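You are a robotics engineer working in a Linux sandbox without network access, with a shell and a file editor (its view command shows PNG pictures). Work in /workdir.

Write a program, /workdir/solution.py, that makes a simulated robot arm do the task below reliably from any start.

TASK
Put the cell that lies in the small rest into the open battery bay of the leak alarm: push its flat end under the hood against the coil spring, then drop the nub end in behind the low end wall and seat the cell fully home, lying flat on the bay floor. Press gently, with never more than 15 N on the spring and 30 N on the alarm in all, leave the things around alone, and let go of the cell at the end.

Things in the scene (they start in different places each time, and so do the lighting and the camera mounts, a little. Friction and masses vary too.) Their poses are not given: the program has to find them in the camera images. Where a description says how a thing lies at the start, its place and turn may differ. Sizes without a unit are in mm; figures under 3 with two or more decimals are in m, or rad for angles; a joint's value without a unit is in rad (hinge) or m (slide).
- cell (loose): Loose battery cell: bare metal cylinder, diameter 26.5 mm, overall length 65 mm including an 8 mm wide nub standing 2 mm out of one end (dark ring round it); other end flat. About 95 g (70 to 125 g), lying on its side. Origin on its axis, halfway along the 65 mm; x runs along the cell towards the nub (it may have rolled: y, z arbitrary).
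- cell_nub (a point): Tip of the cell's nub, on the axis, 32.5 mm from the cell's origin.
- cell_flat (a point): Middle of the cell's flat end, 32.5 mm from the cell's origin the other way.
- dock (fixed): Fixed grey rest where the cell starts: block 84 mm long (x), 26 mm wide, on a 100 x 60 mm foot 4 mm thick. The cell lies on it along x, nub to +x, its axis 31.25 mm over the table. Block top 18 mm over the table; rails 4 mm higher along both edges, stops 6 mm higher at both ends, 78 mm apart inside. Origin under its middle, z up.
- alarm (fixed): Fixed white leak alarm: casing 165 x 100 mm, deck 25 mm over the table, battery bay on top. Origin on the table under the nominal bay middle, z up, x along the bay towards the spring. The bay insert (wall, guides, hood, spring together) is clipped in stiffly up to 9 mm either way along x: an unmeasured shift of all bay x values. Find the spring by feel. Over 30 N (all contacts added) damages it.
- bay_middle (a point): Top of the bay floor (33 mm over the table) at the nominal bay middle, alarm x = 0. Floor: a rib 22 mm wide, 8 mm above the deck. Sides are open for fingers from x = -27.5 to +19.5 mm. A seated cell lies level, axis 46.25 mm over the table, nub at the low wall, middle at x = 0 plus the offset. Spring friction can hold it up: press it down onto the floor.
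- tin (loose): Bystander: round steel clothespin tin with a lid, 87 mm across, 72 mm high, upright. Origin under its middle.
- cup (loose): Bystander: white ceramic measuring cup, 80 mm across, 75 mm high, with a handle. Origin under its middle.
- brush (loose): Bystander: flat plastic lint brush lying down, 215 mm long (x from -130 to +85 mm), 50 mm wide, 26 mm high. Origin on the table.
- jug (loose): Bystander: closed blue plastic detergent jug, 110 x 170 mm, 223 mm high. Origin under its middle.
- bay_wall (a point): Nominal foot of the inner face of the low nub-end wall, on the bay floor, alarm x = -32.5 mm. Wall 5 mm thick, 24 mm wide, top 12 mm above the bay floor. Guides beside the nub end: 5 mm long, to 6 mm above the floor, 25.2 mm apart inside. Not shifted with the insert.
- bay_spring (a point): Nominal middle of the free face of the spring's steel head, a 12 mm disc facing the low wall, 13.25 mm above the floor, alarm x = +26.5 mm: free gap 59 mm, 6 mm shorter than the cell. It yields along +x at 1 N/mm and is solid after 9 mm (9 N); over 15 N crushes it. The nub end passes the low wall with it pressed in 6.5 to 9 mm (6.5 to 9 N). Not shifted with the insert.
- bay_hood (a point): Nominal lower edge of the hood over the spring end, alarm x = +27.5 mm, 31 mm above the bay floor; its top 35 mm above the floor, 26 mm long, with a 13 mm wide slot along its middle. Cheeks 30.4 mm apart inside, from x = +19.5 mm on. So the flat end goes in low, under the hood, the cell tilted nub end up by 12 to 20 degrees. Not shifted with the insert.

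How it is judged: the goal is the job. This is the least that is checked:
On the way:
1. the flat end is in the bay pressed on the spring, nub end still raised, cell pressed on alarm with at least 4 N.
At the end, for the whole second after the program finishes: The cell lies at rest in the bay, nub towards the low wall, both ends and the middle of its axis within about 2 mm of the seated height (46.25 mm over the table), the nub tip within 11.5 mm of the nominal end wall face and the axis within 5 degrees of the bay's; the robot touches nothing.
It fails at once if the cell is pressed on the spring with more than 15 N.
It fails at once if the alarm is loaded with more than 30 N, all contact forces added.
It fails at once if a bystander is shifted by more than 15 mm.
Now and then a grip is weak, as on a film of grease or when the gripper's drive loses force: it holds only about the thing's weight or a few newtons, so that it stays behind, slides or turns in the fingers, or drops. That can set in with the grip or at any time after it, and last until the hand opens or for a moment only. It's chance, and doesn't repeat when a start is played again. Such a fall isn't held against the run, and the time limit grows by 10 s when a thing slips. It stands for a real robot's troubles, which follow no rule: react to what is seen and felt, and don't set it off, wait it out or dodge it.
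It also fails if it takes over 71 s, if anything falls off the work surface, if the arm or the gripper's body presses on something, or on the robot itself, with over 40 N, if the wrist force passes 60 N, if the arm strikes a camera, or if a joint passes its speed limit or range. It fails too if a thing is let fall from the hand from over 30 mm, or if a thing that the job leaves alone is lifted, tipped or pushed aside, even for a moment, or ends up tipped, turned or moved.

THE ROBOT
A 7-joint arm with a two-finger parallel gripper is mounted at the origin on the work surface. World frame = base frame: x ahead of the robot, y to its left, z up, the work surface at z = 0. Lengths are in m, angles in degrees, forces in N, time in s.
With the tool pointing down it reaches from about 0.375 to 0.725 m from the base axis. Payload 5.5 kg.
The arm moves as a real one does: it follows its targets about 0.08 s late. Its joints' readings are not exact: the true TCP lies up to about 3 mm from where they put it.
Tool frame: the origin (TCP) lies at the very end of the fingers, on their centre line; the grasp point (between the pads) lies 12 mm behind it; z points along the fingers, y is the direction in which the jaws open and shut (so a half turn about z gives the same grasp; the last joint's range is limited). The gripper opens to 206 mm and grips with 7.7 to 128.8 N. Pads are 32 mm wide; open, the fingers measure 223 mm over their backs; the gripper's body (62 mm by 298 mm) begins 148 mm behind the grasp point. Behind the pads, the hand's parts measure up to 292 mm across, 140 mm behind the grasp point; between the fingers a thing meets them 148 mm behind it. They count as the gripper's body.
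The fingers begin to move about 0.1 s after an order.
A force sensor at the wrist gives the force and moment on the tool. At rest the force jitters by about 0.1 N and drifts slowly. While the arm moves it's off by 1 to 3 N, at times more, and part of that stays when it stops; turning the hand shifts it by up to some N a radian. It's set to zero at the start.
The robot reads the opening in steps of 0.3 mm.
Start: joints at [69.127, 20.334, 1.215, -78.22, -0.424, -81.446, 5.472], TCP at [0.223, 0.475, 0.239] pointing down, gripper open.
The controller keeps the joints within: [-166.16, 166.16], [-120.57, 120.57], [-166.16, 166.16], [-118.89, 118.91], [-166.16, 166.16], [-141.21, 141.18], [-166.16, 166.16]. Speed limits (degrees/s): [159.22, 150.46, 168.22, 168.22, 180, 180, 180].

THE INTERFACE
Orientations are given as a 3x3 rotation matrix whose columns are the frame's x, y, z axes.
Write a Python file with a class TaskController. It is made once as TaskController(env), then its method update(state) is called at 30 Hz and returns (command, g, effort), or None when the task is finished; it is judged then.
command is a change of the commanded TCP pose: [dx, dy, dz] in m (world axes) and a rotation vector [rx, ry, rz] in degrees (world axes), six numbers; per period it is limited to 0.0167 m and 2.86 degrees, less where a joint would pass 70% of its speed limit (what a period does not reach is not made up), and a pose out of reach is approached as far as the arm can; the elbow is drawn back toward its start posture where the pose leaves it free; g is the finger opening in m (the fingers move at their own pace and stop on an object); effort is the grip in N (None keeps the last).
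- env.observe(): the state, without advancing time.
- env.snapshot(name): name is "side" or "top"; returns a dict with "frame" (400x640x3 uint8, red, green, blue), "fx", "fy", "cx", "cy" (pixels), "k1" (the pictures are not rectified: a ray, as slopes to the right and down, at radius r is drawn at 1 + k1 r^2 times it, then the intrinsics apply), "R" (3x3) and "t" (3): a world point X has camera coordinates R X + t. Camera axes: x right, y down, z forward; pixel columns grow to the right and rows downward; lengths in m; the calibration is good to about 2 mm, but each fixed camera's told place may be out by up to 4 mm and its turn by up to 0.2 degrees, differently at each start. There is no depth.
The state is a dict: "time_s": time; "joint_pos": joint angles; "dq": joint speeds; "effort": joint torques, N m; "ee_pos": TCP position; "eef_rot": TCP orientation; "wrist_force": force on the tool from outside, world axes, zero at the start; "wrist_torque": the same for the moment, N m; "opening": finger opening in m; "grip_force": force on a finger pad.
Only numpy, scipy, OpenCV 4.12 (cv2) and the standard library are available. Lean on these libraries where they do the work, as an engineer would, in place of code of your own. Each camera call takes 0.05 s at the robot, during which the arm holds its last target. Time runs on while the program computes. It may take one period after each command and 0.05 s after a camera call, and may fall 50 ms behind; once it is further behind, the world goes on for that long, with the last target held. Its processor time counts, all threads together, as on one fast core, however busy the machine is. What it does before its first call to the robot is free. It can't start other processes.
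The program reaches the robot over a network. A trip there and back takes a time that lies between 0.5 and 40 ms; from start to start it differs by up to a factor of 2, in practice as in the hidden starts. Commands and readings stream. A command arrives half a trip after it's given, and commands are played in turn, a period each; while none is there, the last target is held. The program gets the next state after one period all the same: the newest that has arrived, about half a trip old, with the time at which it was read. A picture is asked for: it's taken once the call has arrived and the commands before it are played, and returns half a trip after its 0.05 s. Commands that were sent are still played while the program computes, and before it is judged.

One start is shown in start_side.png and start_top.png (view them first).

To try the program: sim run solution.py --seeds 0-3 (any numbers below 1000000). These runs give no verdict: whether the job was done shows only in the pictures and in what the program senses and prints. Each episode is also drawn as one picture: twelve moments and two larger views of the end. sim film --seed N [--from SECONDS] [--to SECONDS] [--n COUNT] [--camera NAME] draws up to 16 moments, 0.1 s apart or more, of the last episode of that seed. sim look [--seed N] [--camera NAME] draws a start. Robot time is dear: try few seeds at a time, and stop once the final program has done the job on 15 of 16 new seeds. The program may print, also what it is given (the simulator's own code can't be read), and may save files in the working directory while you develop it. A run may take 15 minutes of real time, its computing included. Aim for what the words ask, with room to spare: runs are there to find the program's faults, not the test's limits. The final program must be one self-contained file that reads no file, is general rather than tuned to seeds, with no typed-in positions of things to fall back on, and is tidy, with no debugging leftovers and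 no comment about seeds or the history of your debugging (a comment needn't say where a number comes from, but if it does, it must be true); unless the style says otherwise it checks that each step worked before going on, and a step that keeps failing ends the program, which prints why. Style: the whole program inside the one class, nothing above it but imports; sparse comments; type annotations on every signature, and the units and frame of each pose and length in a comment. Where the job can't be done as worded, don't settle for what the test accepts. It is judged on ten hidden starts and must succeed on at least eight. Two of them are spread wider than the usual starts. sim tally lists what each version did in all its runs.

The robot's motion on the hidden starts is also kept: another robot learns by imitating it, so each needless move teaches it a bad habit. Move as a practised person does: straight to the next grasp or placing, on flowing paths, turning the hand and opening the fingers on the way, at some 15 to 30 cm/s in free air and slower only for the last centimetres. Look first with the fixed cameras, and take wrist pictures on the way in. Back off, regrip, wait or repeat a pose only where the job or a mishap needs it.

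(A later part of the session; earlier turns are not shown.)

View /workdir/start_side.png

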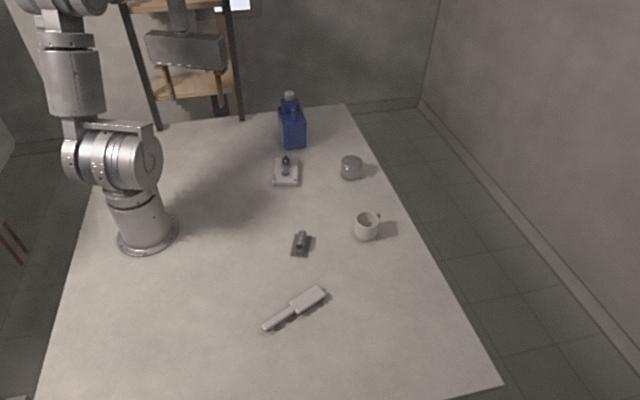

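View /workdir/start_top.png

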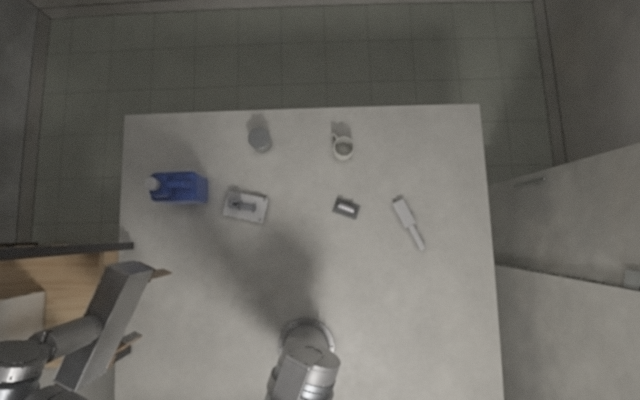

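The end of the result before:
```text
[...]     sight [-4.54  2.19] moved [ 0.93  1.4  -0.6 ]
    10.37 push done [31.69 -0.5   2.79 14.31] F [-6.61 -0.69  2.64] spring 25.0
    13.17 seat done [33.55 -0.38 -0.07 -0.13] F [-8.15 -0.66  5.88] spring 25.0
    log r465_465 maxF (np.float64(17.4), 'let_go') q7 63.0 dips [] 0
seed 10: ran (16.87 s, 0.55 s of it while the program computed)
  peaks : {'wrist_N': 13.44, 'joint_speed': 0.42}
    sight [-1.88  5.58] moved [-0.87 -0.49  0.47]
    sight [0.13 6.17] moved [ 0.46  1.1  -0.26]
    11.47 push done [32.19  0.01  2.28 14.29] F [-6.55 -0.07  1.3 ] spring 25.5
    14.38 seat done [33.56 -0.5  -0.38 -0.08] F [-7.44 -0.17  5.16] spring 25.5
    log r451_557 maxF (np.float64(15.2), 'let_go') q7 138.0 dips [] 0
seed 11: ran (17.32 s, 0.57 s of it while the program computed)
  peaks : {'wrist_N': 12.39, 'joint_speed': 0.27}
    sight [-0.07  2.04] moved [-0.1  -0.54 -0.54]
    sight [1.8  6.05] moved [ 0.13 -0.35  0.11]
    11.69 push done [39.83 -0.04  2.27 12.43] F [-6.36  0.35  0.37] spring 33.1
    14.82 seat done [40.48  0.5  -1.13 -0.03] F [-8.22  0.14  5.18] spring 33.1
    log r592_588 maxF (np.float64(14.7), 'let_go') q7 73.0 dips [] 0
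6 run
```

```bash
cd /workdir; sed -i 's/for c,R,p,o,h in/for c,R,p,o,h,*_ in/' dev/sn.py; sed -i 's/^    r=\[\]//' dev/sn.py; python3 dev/sn.py $(grep -o 'r[0-9]*_[0-9]*' logs/last.txt); python3 dev/show.py close r565_408 r465_465
```

View /workdir/pics/plot.png

View /workdir/pics/ends.png

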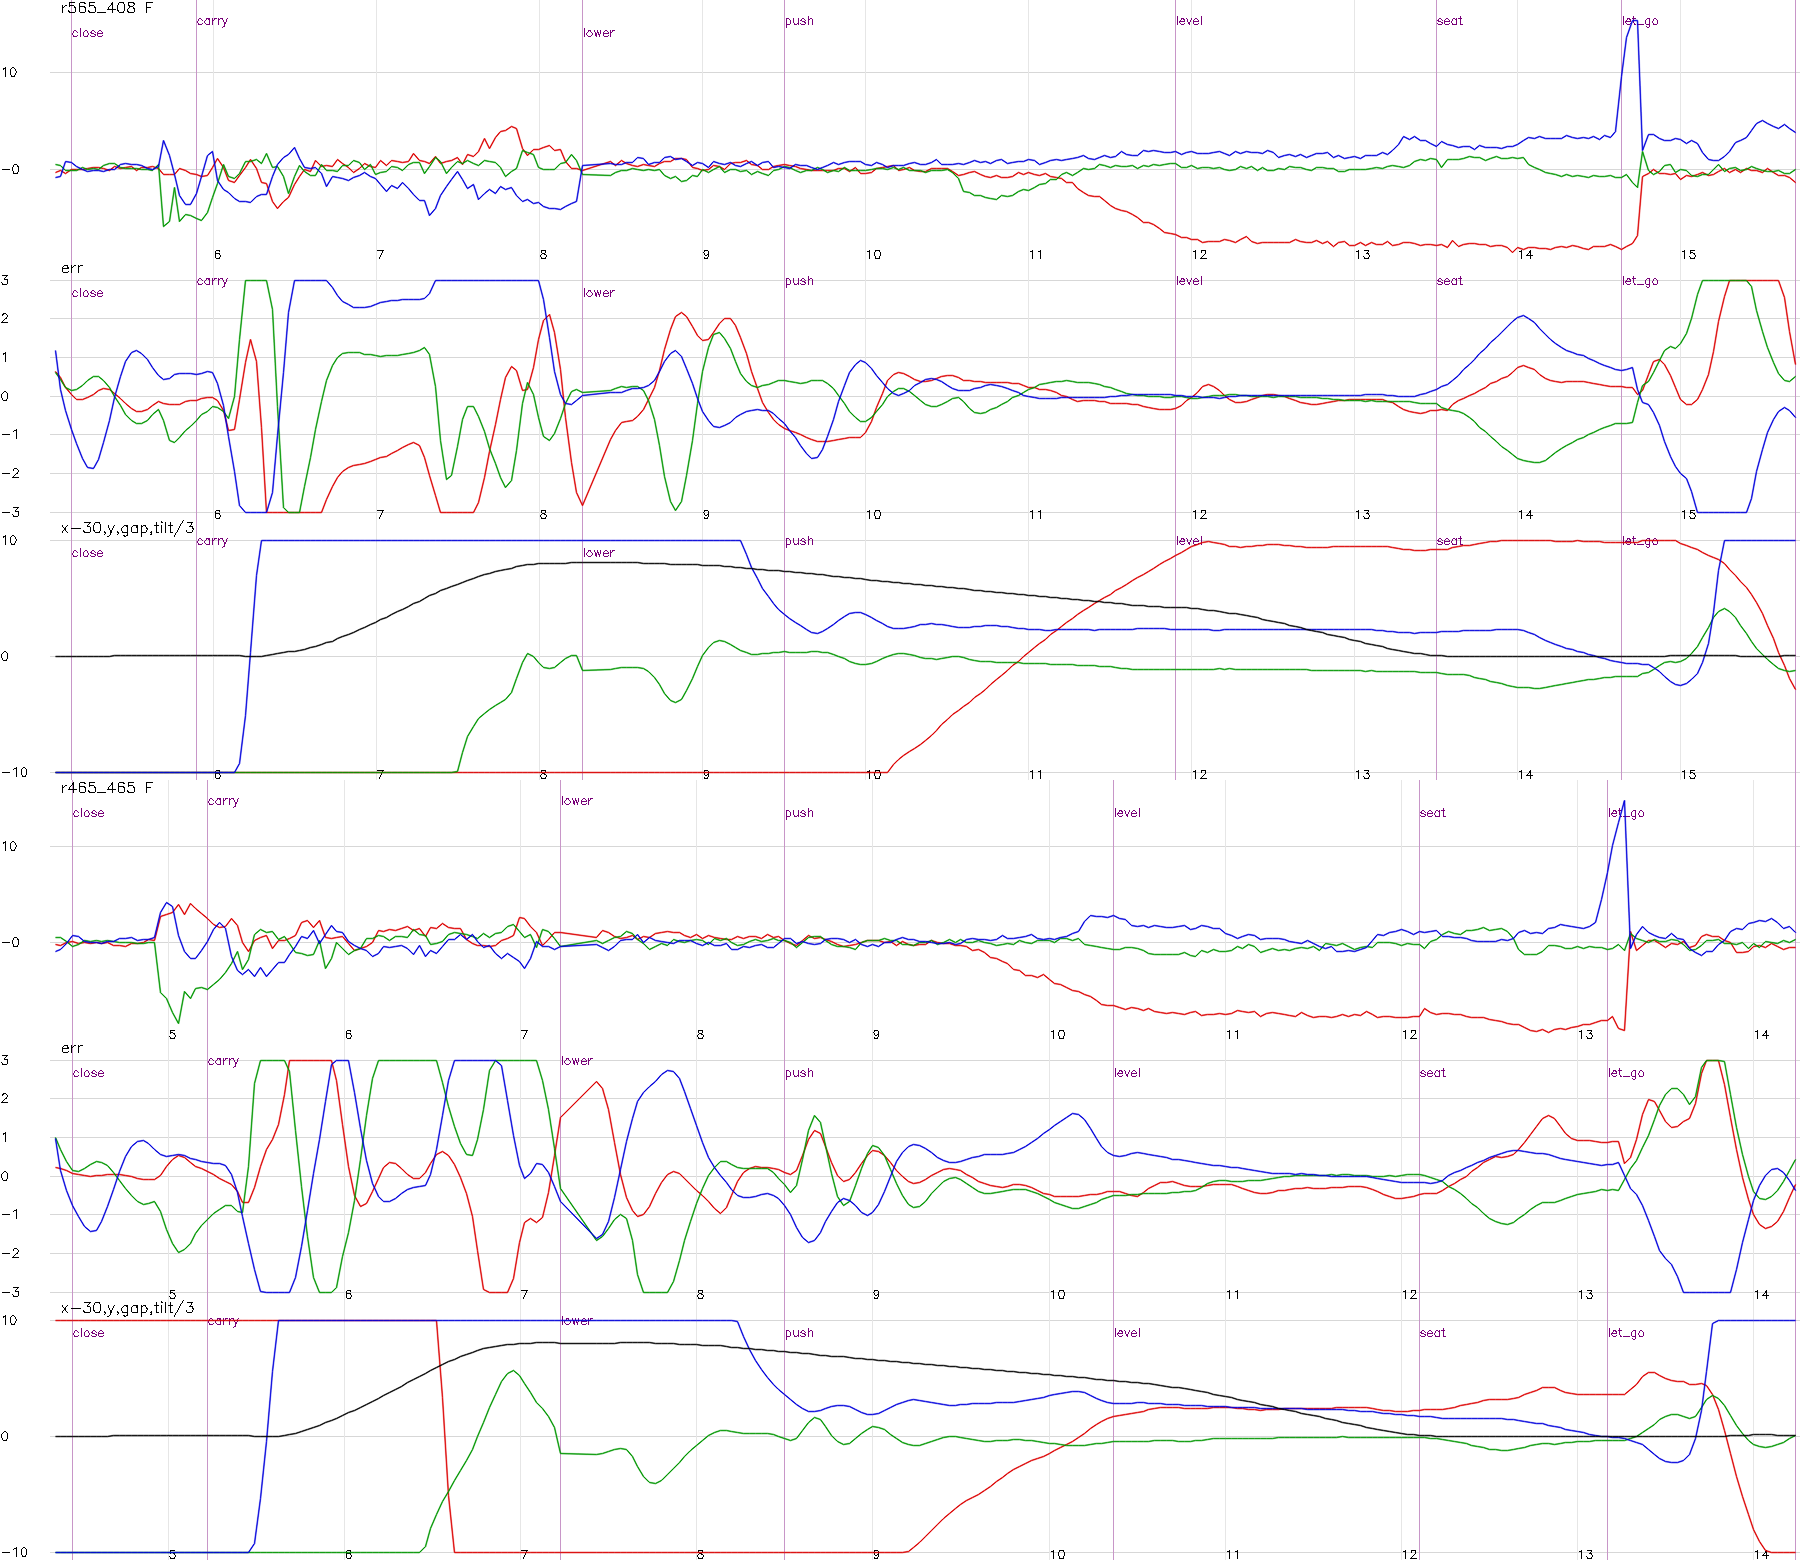

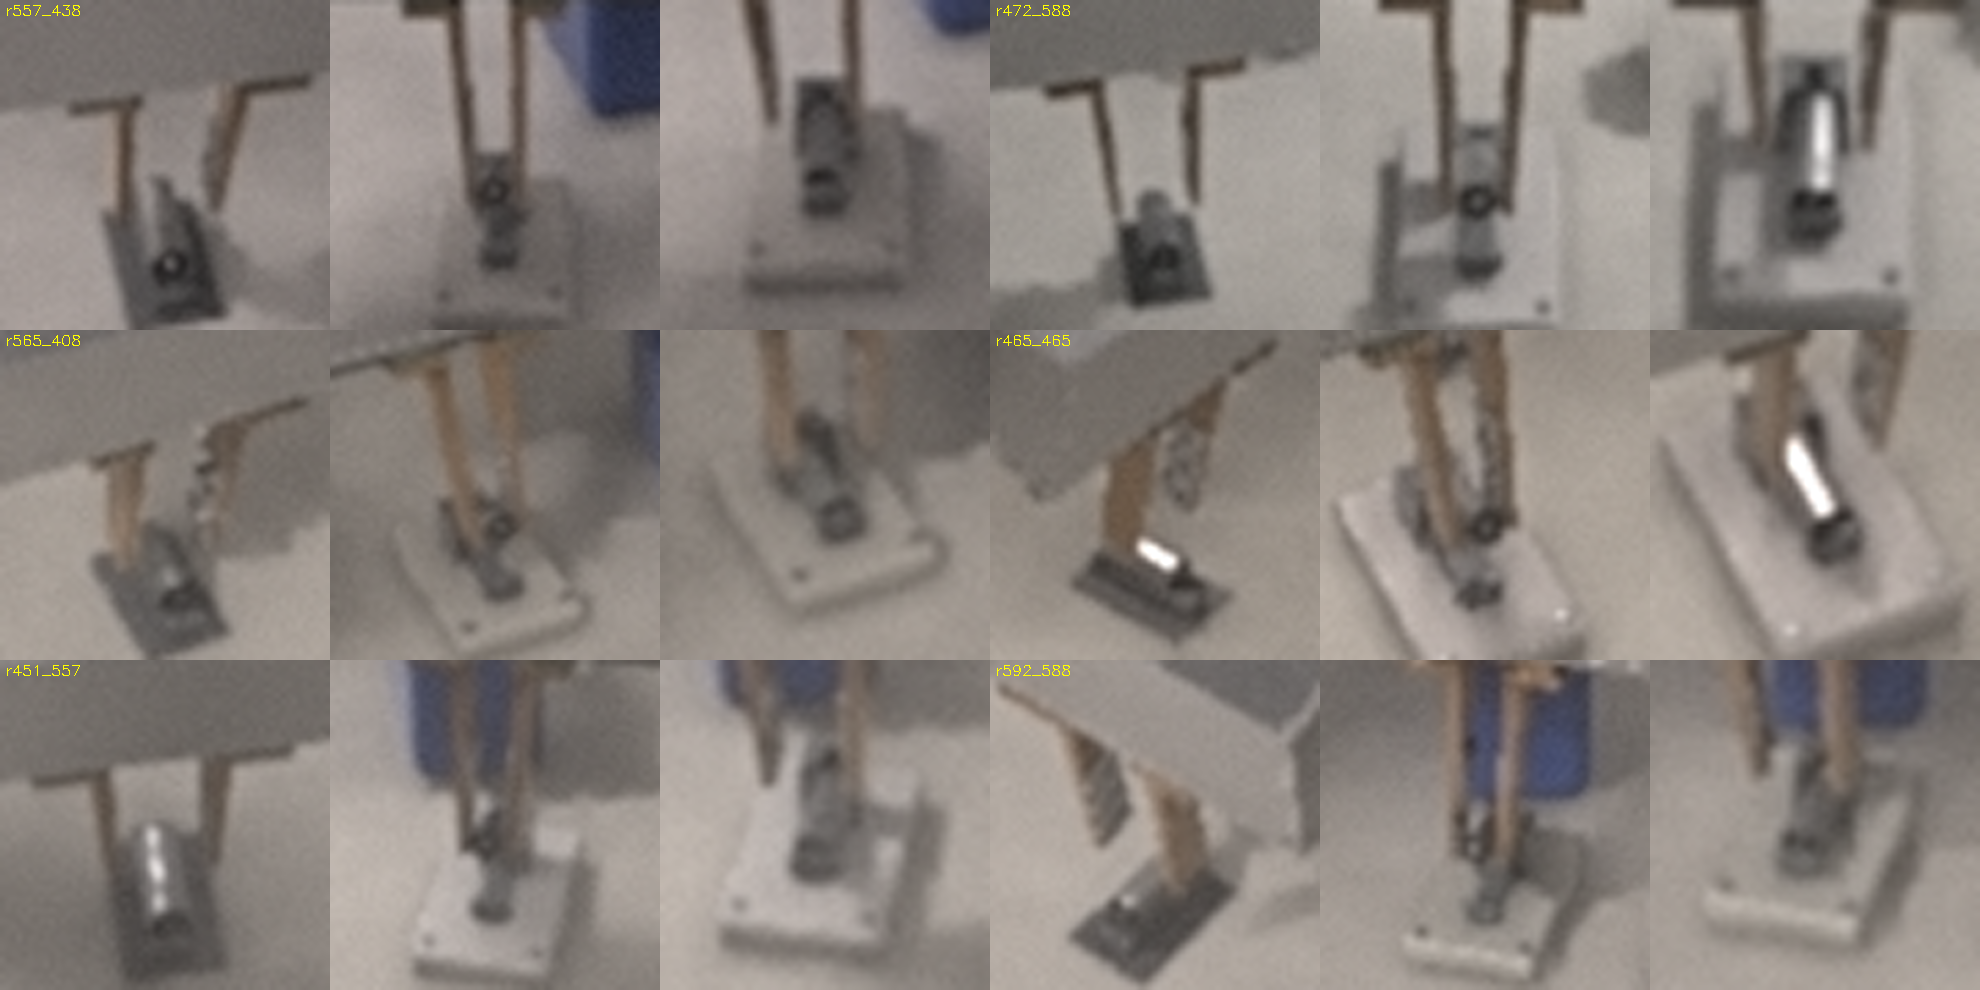

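```bash
cd /workdir; export OMP_NUM_THREADS=1 OPENBLAS_NUM_THREADS=1; cat > dev/tuneh2.py <<'E'
import sys; sys.path.insert(0,'/workdir')
from solution import *
import pickle,time,glob
from multiprocessing import Pool
from vis import sheet
cv2.setNumThreads(1); np.set_printoptions(precision=1,suppress=True,linewidth=200)
T=TaskController(None)
G0=dict(w=16.,w1=16.,t0=7.5,t1=13.5,i0=2.5,i1=4.5,pl=76.,pw=12.,fw=31.,f0=152.,fo=41.5,fi=4.,bw=30.,bz=163.,tip=1.,bl=148.5)
def hand(o,G):
    P=[T.box('body',3,(-G['bw'],G['bw']),(-G['bl'],G['bl']),(-200,-G['bz']))]
    for k in(-1,1):
        q=lambda w,a,b,z:np.array([[-w,k*(o+a),z],[w,k*(o+a),z],[w,k*(o+b),z],[-w,k*(o+b),z]])
        P+=[T.Part(f'f{k}',1,q(G['w'],G['i0'],G['t0'],G['tip']),q(G['w1'],G['i1'],G['t1'],-G['f0'])),
            T.box(f'p{k}',1,(-G['pw'],G['pw']),(k*o,k*(o+G['i0'])),(G['tip'],-G['pl'])),
            T.box(f'fl{k}',2,(-G['fw'],G['fw']),(k*(o+G['fi']),k*(o+G['fo'])),(-G['f0'],-G['bz']))]
    return P
N='r637_502 r526_599 r522_544 r646_575 r522_424 r557_438 r472_588 r565_408 r465_465 r451_557 r592_588'.split()
D=[]
for n in N:
    d=pickle.load(open(f'logs/{n}.pkl','rb'))
    for s in d['snaps'][:2]:
        if len(s)==5:
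            H=(T.turn('y',-12)@np.diag([1,-1,-1.])).T; s=s+(H@[.005,0,0]-[0,0,.009],H)
        D.append(s[:7]+(d['side']['frame'],))
def parts(d,G): return hand(d[3]*500,G)+([T.cell_part(1,d[5]*1e3,d[6])] if d[4] else [])
def mk(d,q):
    c,R,p=d[:3]; p=p+np.r_[q*1e-3,0]
    v=T.View(c,parts(d,G0),R,p,d[7],5)
    M=v.draw([T.box('body',3,(-31,31),(-160,160),(-300,-192))],R,p,None)[::4,::4].ravel()
    v.used=v.used[M[v.used]==0]; v.weight=v.weight[:len(v.used)]; return v
def scene(d,G):
    P=parts(d,G); return lambda q,k:(P,d[1],d[2]+np.r_[q*1e-3,0],None)
def refit(a):
    i,G,q=a; d=D[i]; v=mk(d,q)
    q,m=T.refine([v],scene(d,G),q,np.array([1.5,2]),[[0,1]],10,np.array([10,10.]))
    r=np.zeros(v.image.shape[:2]).ravel(); r[v.used]=v.explain(v.draw(*scene(d,G)(q,0))).mean(1); im=v.image.mean(2)
    return q,m,(im,im-r.reshape(im.shape))
V=None
def cost(a):
    G,Q=a; t=0
    for d,q in zip(D,Q):
        v=mk(d,q); t+=np.log(np.abs(v.explain(v.draw(*scene(d,G)(q,0)))).mean())
    return t/len(D)
if __name__=='__main__':
  G=dict(G0); Q=[np.zeros(2) for d in D]
  with Pool(4) as p:
    o=p.map(refit,[(k,G,Q[k]) for k in range(len(D))]); Q=[x[0] for x in o]; print(np.array(Q).reshape(-1,4))
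    for rnd in range(5):
        o=p.map(refit,[(k,G,Q[k]) for k in range(len(D))]); Q=[x[0] for x in o]
        for n in G:
            st=(1.2 if rnd<3 else .5)*(5 if n=='pl' else 1)
            vals=G[n]+st*np.array([-1,0,1]); c=p.map(cost,[({**G,n:v},Q) for v in vals]); G[n]=round(float(vals[np.argmin(c)]),2)
        print(min(c),G,flush=True)
    o=p.map(refit,[(k,G,Q[k]) for k in range(len(D))])
  print(np.array([x[0] for x in o]).reshape(-1,4))
  sheet([[o[2*i][2],o[2*i+1][2]] for i in (1,2,3,5,7,8,9,10)],'pics/hand.png',250)
E
time python3 dev/tuneh2.py
```

View /workdir/pics/hand.png

```text
[[ 0.7 -4.6 -0.3 -3.6]
 [ 3.7  3.7  4.4  7.3]
 [ 1.7 -4.3  0.5 -1.3]
 [-2.8  0.4 -1.7  2.9]
 [ 1.8  5.8 -0.2  2.4]
 [ 1.2  0.7  4.3 -1.1]
 [-3.   2.7 -3.   1.2]
 [-0.6 -7.4  0.1 -4.4]
 [-4.7  2.5 -4.5  2.1]
 [-1.9  5.5  0.2  6.2]
 [ 0.   2.2  1.8  6.2]]
1.6122800862672113 {'w': 16.0, 'w1': 16.0, 't0': 7.5, 't1': 13.5, 'i0': 2.5, 'i1': 4.5, 'pl': 82.0, 'pw': 12.0, 'fw': 32.2, 'f0': 150.8, 'fo': 41.5, 'fi': 4.0, 'bw': 30.0, 'bz': 163.0, 'tip': 1.0, 'bl': 148.5}
1.6121764205835305 {'w': 16.0, 'w1': 16.0, 't0': 7.5, 't1': 13.5, 'i0': 3.7, 'i1': 4.5, 'pl': 82.0, 'pw': 12.0, 'fw': 32.2, 'f0': 150.8, 'fo': 41.5, 'fi': 4.0, 'bw': 30.0, 'bz': 163.0, 'tip': 1.0, 'bl': 148.5}
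1.6123658029230021 {'w': 16.0, 'w1': 16.0, 't0': 7.5, 't1': 13.5, 'i0': 3.7, 'i1': 4.5, 'pl': 82.0, 'pw': 12.0, 'fw': 32.2, 'f0': 150.8, 'fo': 41.5, 'fi': 4.0, 'bw': 30.0, 'bz': 163.0, 'tip': 1.0, 'bl': 148.5}
1.608395462145515 {'w': 16.5, 'w1': 16.0, 't0': 7.5, 't1': 13.5, 'i0': 3.7, 'i1': 4.0, 'pl': 79.5, 'pw': 12.0, 'fw': 31.7, 'f0': 150.3, 'fo': 42.0, 'fi': 4.5, 'bw': 30.0, 'bz': 163.0, 'tip': 1.0, 'bl': 149.0}
1.6071901545384613 {'w': 16.0, 'w1': 16.5, 't0': 7.5, 't1': 13.5, 'i0': 3.7, 'i1': 4.0, 'pl': 79.5, 'pw': 12.0, 'fw': 31.2, 'f0': 149.8, 'fo': 42.0, 'fi': 4.5, 'bw': 30.0, 'bz': 163.0, 'tip': 1.0, 'bl': 149.0}
[[ 0.8 -4.2 -0.5 -3.7]
 [ 3.8  3.6  4.3  7.3]
 [ 1.9 -3.7  0.4 -1.4]
 [-2.4  1.4 -2.2  2.6]
 [ 2.   6.  -0.2  2.7]
 [ 0.9 -0.4  4.7 -0.3]
 [-3.   4.3 -3.   1.4]
 [-0.3 -7.5  0.1 -4.3]
 [-4.7  2.3 -4.6  2.3]
 [-1.9  5.3  0.2  5.8]
 [ 0.1  1.9  1.7  5.3]]

real	0m24.276s
user	1m0.641s
sys	0m5.845s
```

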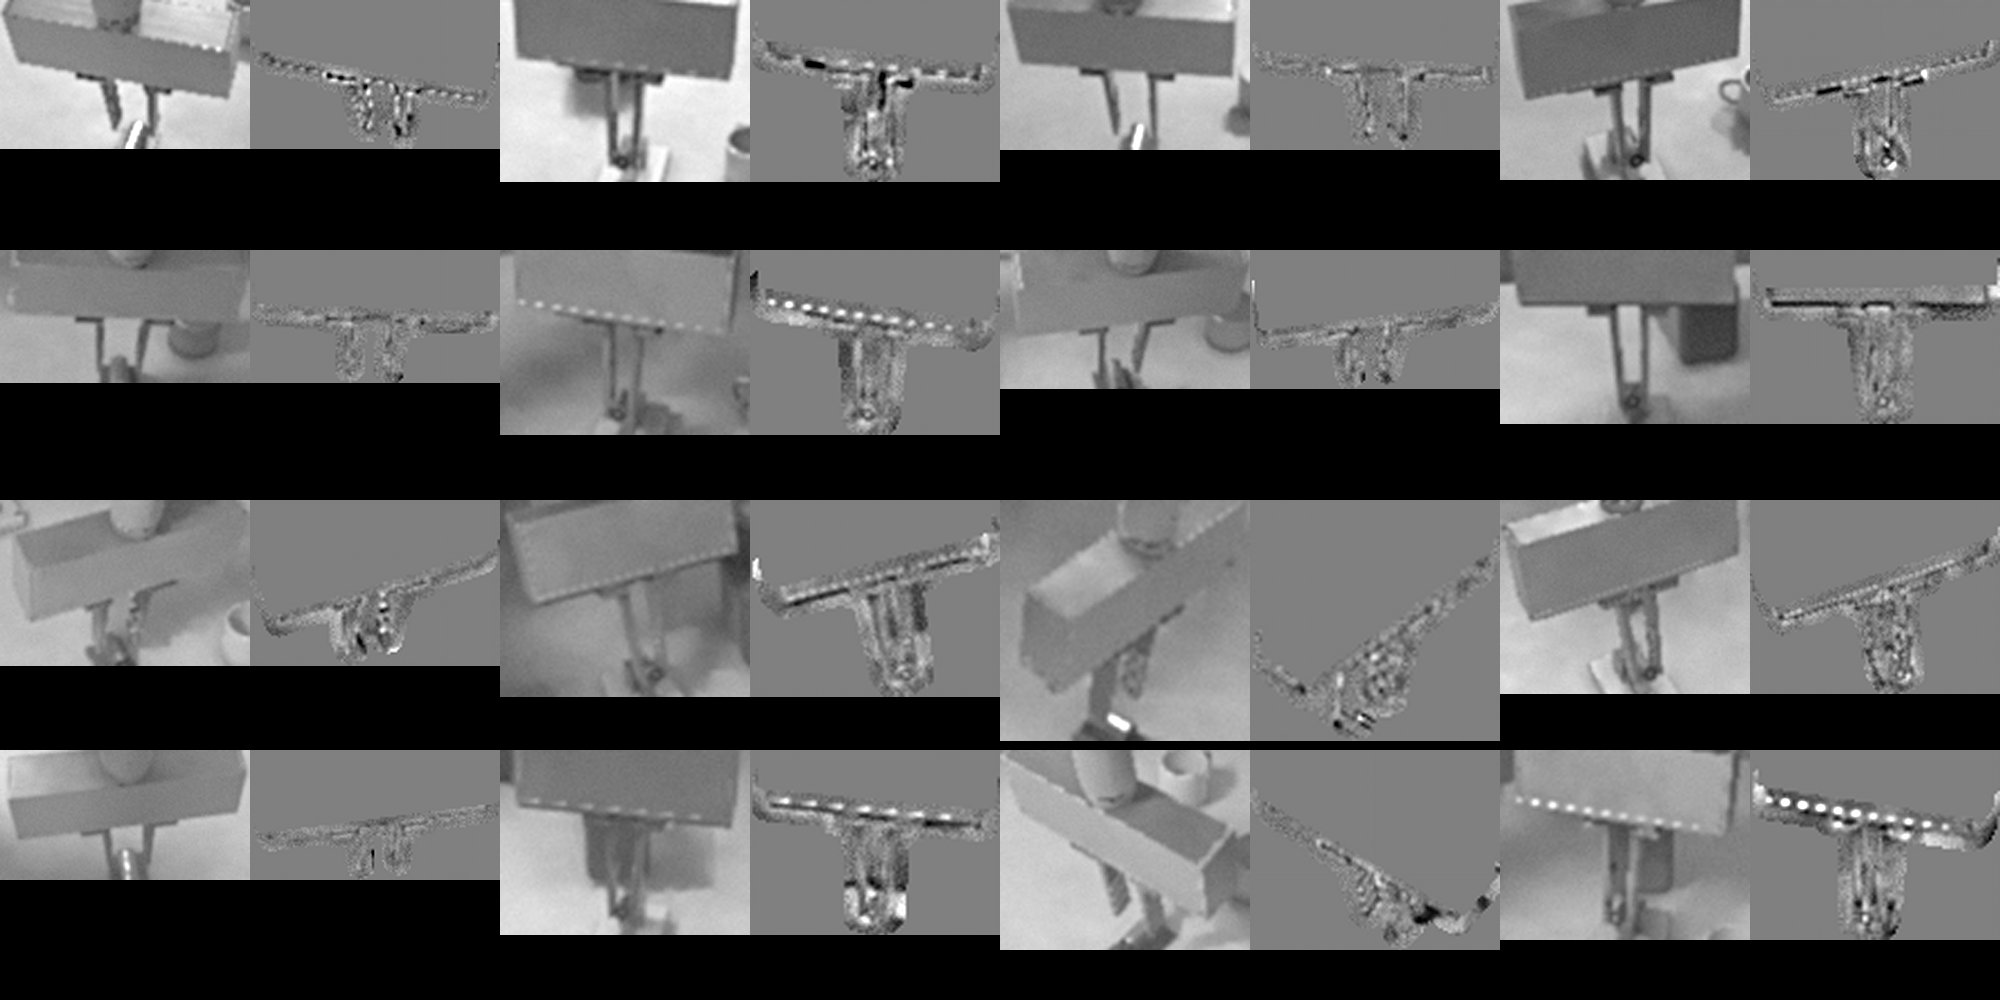

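```bash
cd /workdir; export OMP_NUM_THREADS=1 OPENBLAS_NUM_THREADS=1; cat > dev/tuneh3.py <<'E'
import tuneh2 as H
from tuneh2 import *
old=np.array([[.68,-4.94,-.43,-4.12,23.38],[3.69,3.85,4.34,7.21,30.44],[1.72,-4.35,.46,-1.45,24.77],[-2.85,.24,-1.62,2.83,26.11],[1.78,5.86,-.12,3.36,24.48],[1.26,.86,4.27,-1.09,27.1],[-3.01,2.6,-2.89,1.83,23.6],[-.45,-7.27,.05,-4.22,31.9],[-4.73,2.5,-4.54,2.19,25],[-1.88,5.58,.13,6.17,25.5],[-.07,2.04,1.8,6.05,33.1]])
L=[pickle.load(open(f'logs/{n}.pkl','rb')) for n in N]
def disc(name,layer,x0,x1,r,mid,ax):
    a=np.arange(8)*np.pi/4
    return T.Part(name,layer,*[np.c_[np.full(8,x),r*np.cos(a),r*np.sin(a)]@ax.T+mid for x in(x0,x1)])
def run(a):
    i,(bevel,ring,cut)=a; d=D[i]; G={**G0,'f0':150.5,'fw':31.5,'i0':3.2,'pl':80}
    P=parts(d,G)
    if bevel:
        P[0]=T.box('body',3,(-31,31),(-149,149),(-200,-163-bevel))
        r=lambda w,l,z:np.array([[-w,-l,z],[w,-l,z],[w,l,z],[-w,l,z]])
        P.append(T.Part('bevel',2.5,r(31,149,-163-bevel),r(30,148,-163)))
    if ring and d[4]: P+=[disc('ring',1.5,-30.6,-30.5,11.5,d[5]*1e3,d[6]),disc('nub',1.6,-32.5,-32.4,4.2,d[5]*1e3,d[6])]
    c,R,p=d[:3]; q=old[i//2,2*(i%2):2*(i%2)+2]*.8; pp=p+np.r_[q*1e-3,0]
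    v=T.View(c,P,R,pp,d[7],5)
    M=v.draw([T.box('body',3,(-31,31),(-160,160),(-300,-192))],R,pp,None)[::4,::4].ravel()
    if cut:
        o=d[3]*500+50
        for k in(-1,1): M|=cv2.dilate(v.draw([T.box('body',3,(-31,31),(k*(o+15),k*170),(-300,-160))],R,pp,None)[::4,::4].copy(),np.ones((13,3),np.uint8)).ravel()
    if cut==2: M|=cv2.dilate(v.draw([T.box('body',3,(-31,31),(-170,170),(-300,-163))],R,pp,None)[::4,::4].copy(),np.ones((3,3),np.uint8)).ravel()
    v.used=v.used[M[v.used]==0]; v.weight=v.weight[:len(v.used)]
    return T.refine([v],lambda q,k:(P,R,p+np.r_[q*1e-3,0],None),q,np.array([1.5,2]),[[0,1]],10,np.array([10,10.]))[0]
if __name__=='__main__':
  with Pool(4) as p:
    for var in[(0,0,0),(4,0,0),(0,1,0),(4,1,0),(0,1,1),(4,1,1),(0,0,2),(0,1,2)]:
        Q=np.array(p.map(run,[(i,var) for i in range(len(D))])).reshape(-1,4); dq=Q-old[:,:4]
        e=np.array([old[i,4]-26.5+dq[i,2:]@L[i]['bay_rot'][:2,0]-dq[i,:2]@L[i]['cell_rot'][:2,0] for i in range(len(N))])
        print(var,'err',e,round(e.mean(),2),round(e.std(),2),'\n   dy',Q[:,3]-Q[:,1],'dx',Q[:,2]-Q[:,0],'mean',Q.mean(0))
E
python3 dev/tuneh3.py; python3 - <<'E'
import pickle,numpy as np
np.set_printoptions(precision=1,suppress=True,linewidth=200)
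for n in 'r522_544 r646_575 r522_424 r557_438 r472_588 r565_408 r465_465 r451_557 r592_588'.split():
    d=pickle.load(open(f'logs/{n}.pkl','rb')); L=[l for l in d['log'] if l['tag']=='close']
    v=d['cell']-(-d['side']['R'].T@d['side']['t']); v[2]=0; v/=np.linalg.norm(v)
    for l in L[6:]:
        f=(l['wrist_force']-l['zero'])@d['cell_rot']
        if abs(f[1])>1.2 or l['opening']<.0265: break
    off=d['snaps'][0][7] if len(d['snaps'][0])>5 else np.zeros(3)
    print(n,'view.lat',round(v@d['cell_rot'][:,1],2),'open',round(l['opening']*1e3,1),f,'hand y',round(((l['ee_pos']-d['cell']+off)@d['cell_rot'])[1]*1e3,1), d.get('fits',[[0]*6]*2)[1][5])
E
```

```text
(0, 0, 0) err [-3.1  4.3 -2.3 -2.2 -3.   2.4 -4.4  5.2 -1.4 -1.   6.4] 0.09 3.58 
   dy [ 1.   3.7  2.4  0.9 -3.4 -0.2 -2.2  2.8 -0.1  0.6  4. ] dx [-1.1  0.7 -1.3  0.6 -2.   3.4 -0.   0.5  0.2  2.1  1.7] mean [-0.3  0.8  0.1  1.7]
(4, 0, 0) err [-3.5  4.2 -2.7 -0.1 -4.   0.9 -4.4 -0.4 -1.4  0.9 -0.1] -0.95 2.45 
   dy [ 0.5  3.6  2.   3.1 -4.6 -1.6 -2.2 -2.7 -0.2  2.5 -2.6] dx [-1.2  0.8 -1.5  0.8 -2.2  2.8 -0.   1.6  0.1  2.3  0.6] mean [-0.3  0.9  0.1  0.7]
(0, 1, 0) err [-3.1  4.2 -2.3 -2.5 -2.9  2.5 -4.3  5.  -1.3 -1.2  6.4] 0.06 3.59 
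   dy [ 0.9  3.7  2.4  0.6 -3.4 -0.1 -2.1  2.7 -0.   0.4  3.9] dx [-1.2  0.7 -1.4  0.6 -2.   3.4 -0.   0.4  0.2  2.1  1.8] mean [-0.3  0.8  0.1  1.6]
(4, 1, 0) err [-3.7  3.9 -2.7 -1.7 -4.   0.9 -4.3 -0.4 -1.3  1.   0.2] -1.11 2.42 
   dy [ 0.2  3.3  1.9  1.4 -4.6 -1.6 -2.2 -2.7 -0.2  2.6 -2.4] dx [-1.2  0.7 -1.5  0.6 -2.2  2.8 -0.   1.5  0.1  2.3  0.7] mean [-0.3  0.9  0.   0.5]
(0, 1, 1) err [-4.3  2.4 -3.3 -1.1 -3.2  2.8 -5.6  6.3 -1.4  4.2  5.7] 0.21 4.01 
   dy [-0.5  1.8  1.4  1.8 -4.   0.3 -3.4  3.9 -0.2  6.   3.2] dx [-1.1  0.4 -1.7  1.3 -1.5  3.3 -0.5  0.5  0.2  2.4  1.8] mean [-0.4  0.4  0.   1.3]
(4, 1, 1) err [-4.3  2.4 -3.3  1.2 -1.9  2.  -5.2  0.7 -1.2 -0.7  4.5] -0.54 2.87 
   dy [-0.5  1.8  1.3  4.1 -2.5 -0.5 -3.  -1.6  0.1  1.   2. ] dx [-1.1  0.3 -1.7  1.9 -1.5  3.  -0.4  1.7  0.2  1.6  1.5] mean [-0.4  0.2  0.1  0.4]
(0, 0, 2) err [-4.6  2.  -2.9 -0.6 -0.4 -0.5 -4.2  6.5  0.   4.5  2.3] 0.2 3.29 
   dy [-0.7  1.4  1.8  2.3 -1.  -3.  -2.1  4.6  1.6  6.3 -0.3] dx [-1.   0.4 -1.4  1.3 -0.9  2.5 -0.4  2.6  0.   2.1  0.8] mean [-0.5  0.1  0.1  1.1]
(0, 1, 2) err [-4.6  1.3 -2.7 -1.7 -0.2 -0.4 -4.   6.5  0.1  3.7  2.9] 0.07 3.2 
   dy [-0.7  0.6  1.9  1.1 -0.9 -3.  -1.9  4.5  1.7  5.5  0.3] dx [-1.   0.4 -1.4  1.2 -0.9  2.5 -0.2  2.6  0.   2.1  1. ] mean [-0.5  0.1  0.1  0.9]
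r522_544 view.lat 0.18 open 27.4 [0.4 1.2 0.6] hand y 2.8 0
r646_575 view.lat -0.06 open 26.3 [-0.  -0.4  1.5] hand y -3.0 0
r522_424 view.lat 0.41 open 29.4 [-0.2  6.5 -0.2] hand y -1.5 0
r557_438 view.lat -0.22 open 26.3 [-0.2  3.3  1.7] hand y 0.0 3.765926984123367
r472_588 view.lat -0.06 open 26.3 [-0.  -0.1  2.6] hand y -0.5 -0.9512056670086099
r565_408 view.lat -0.39 open 27.4 [-0.2 -6.   3. ] hand y -0.6 -0.01002249931653694
r465_465 view.lat -0.72 open 29.4 [ 0.1 -5.8  3.1] hand y -0.8 -0.5253652804781566
r451_557 view.lat -0.07 open 26.3 [-0.1  0.2  0. ] hand y -0.1 -4.9381647689063675
r592_588 view.lat 0.6 open 31.5 [-0.8  5.  -0.2] hand y -0.4 -0.6502710683607229
```

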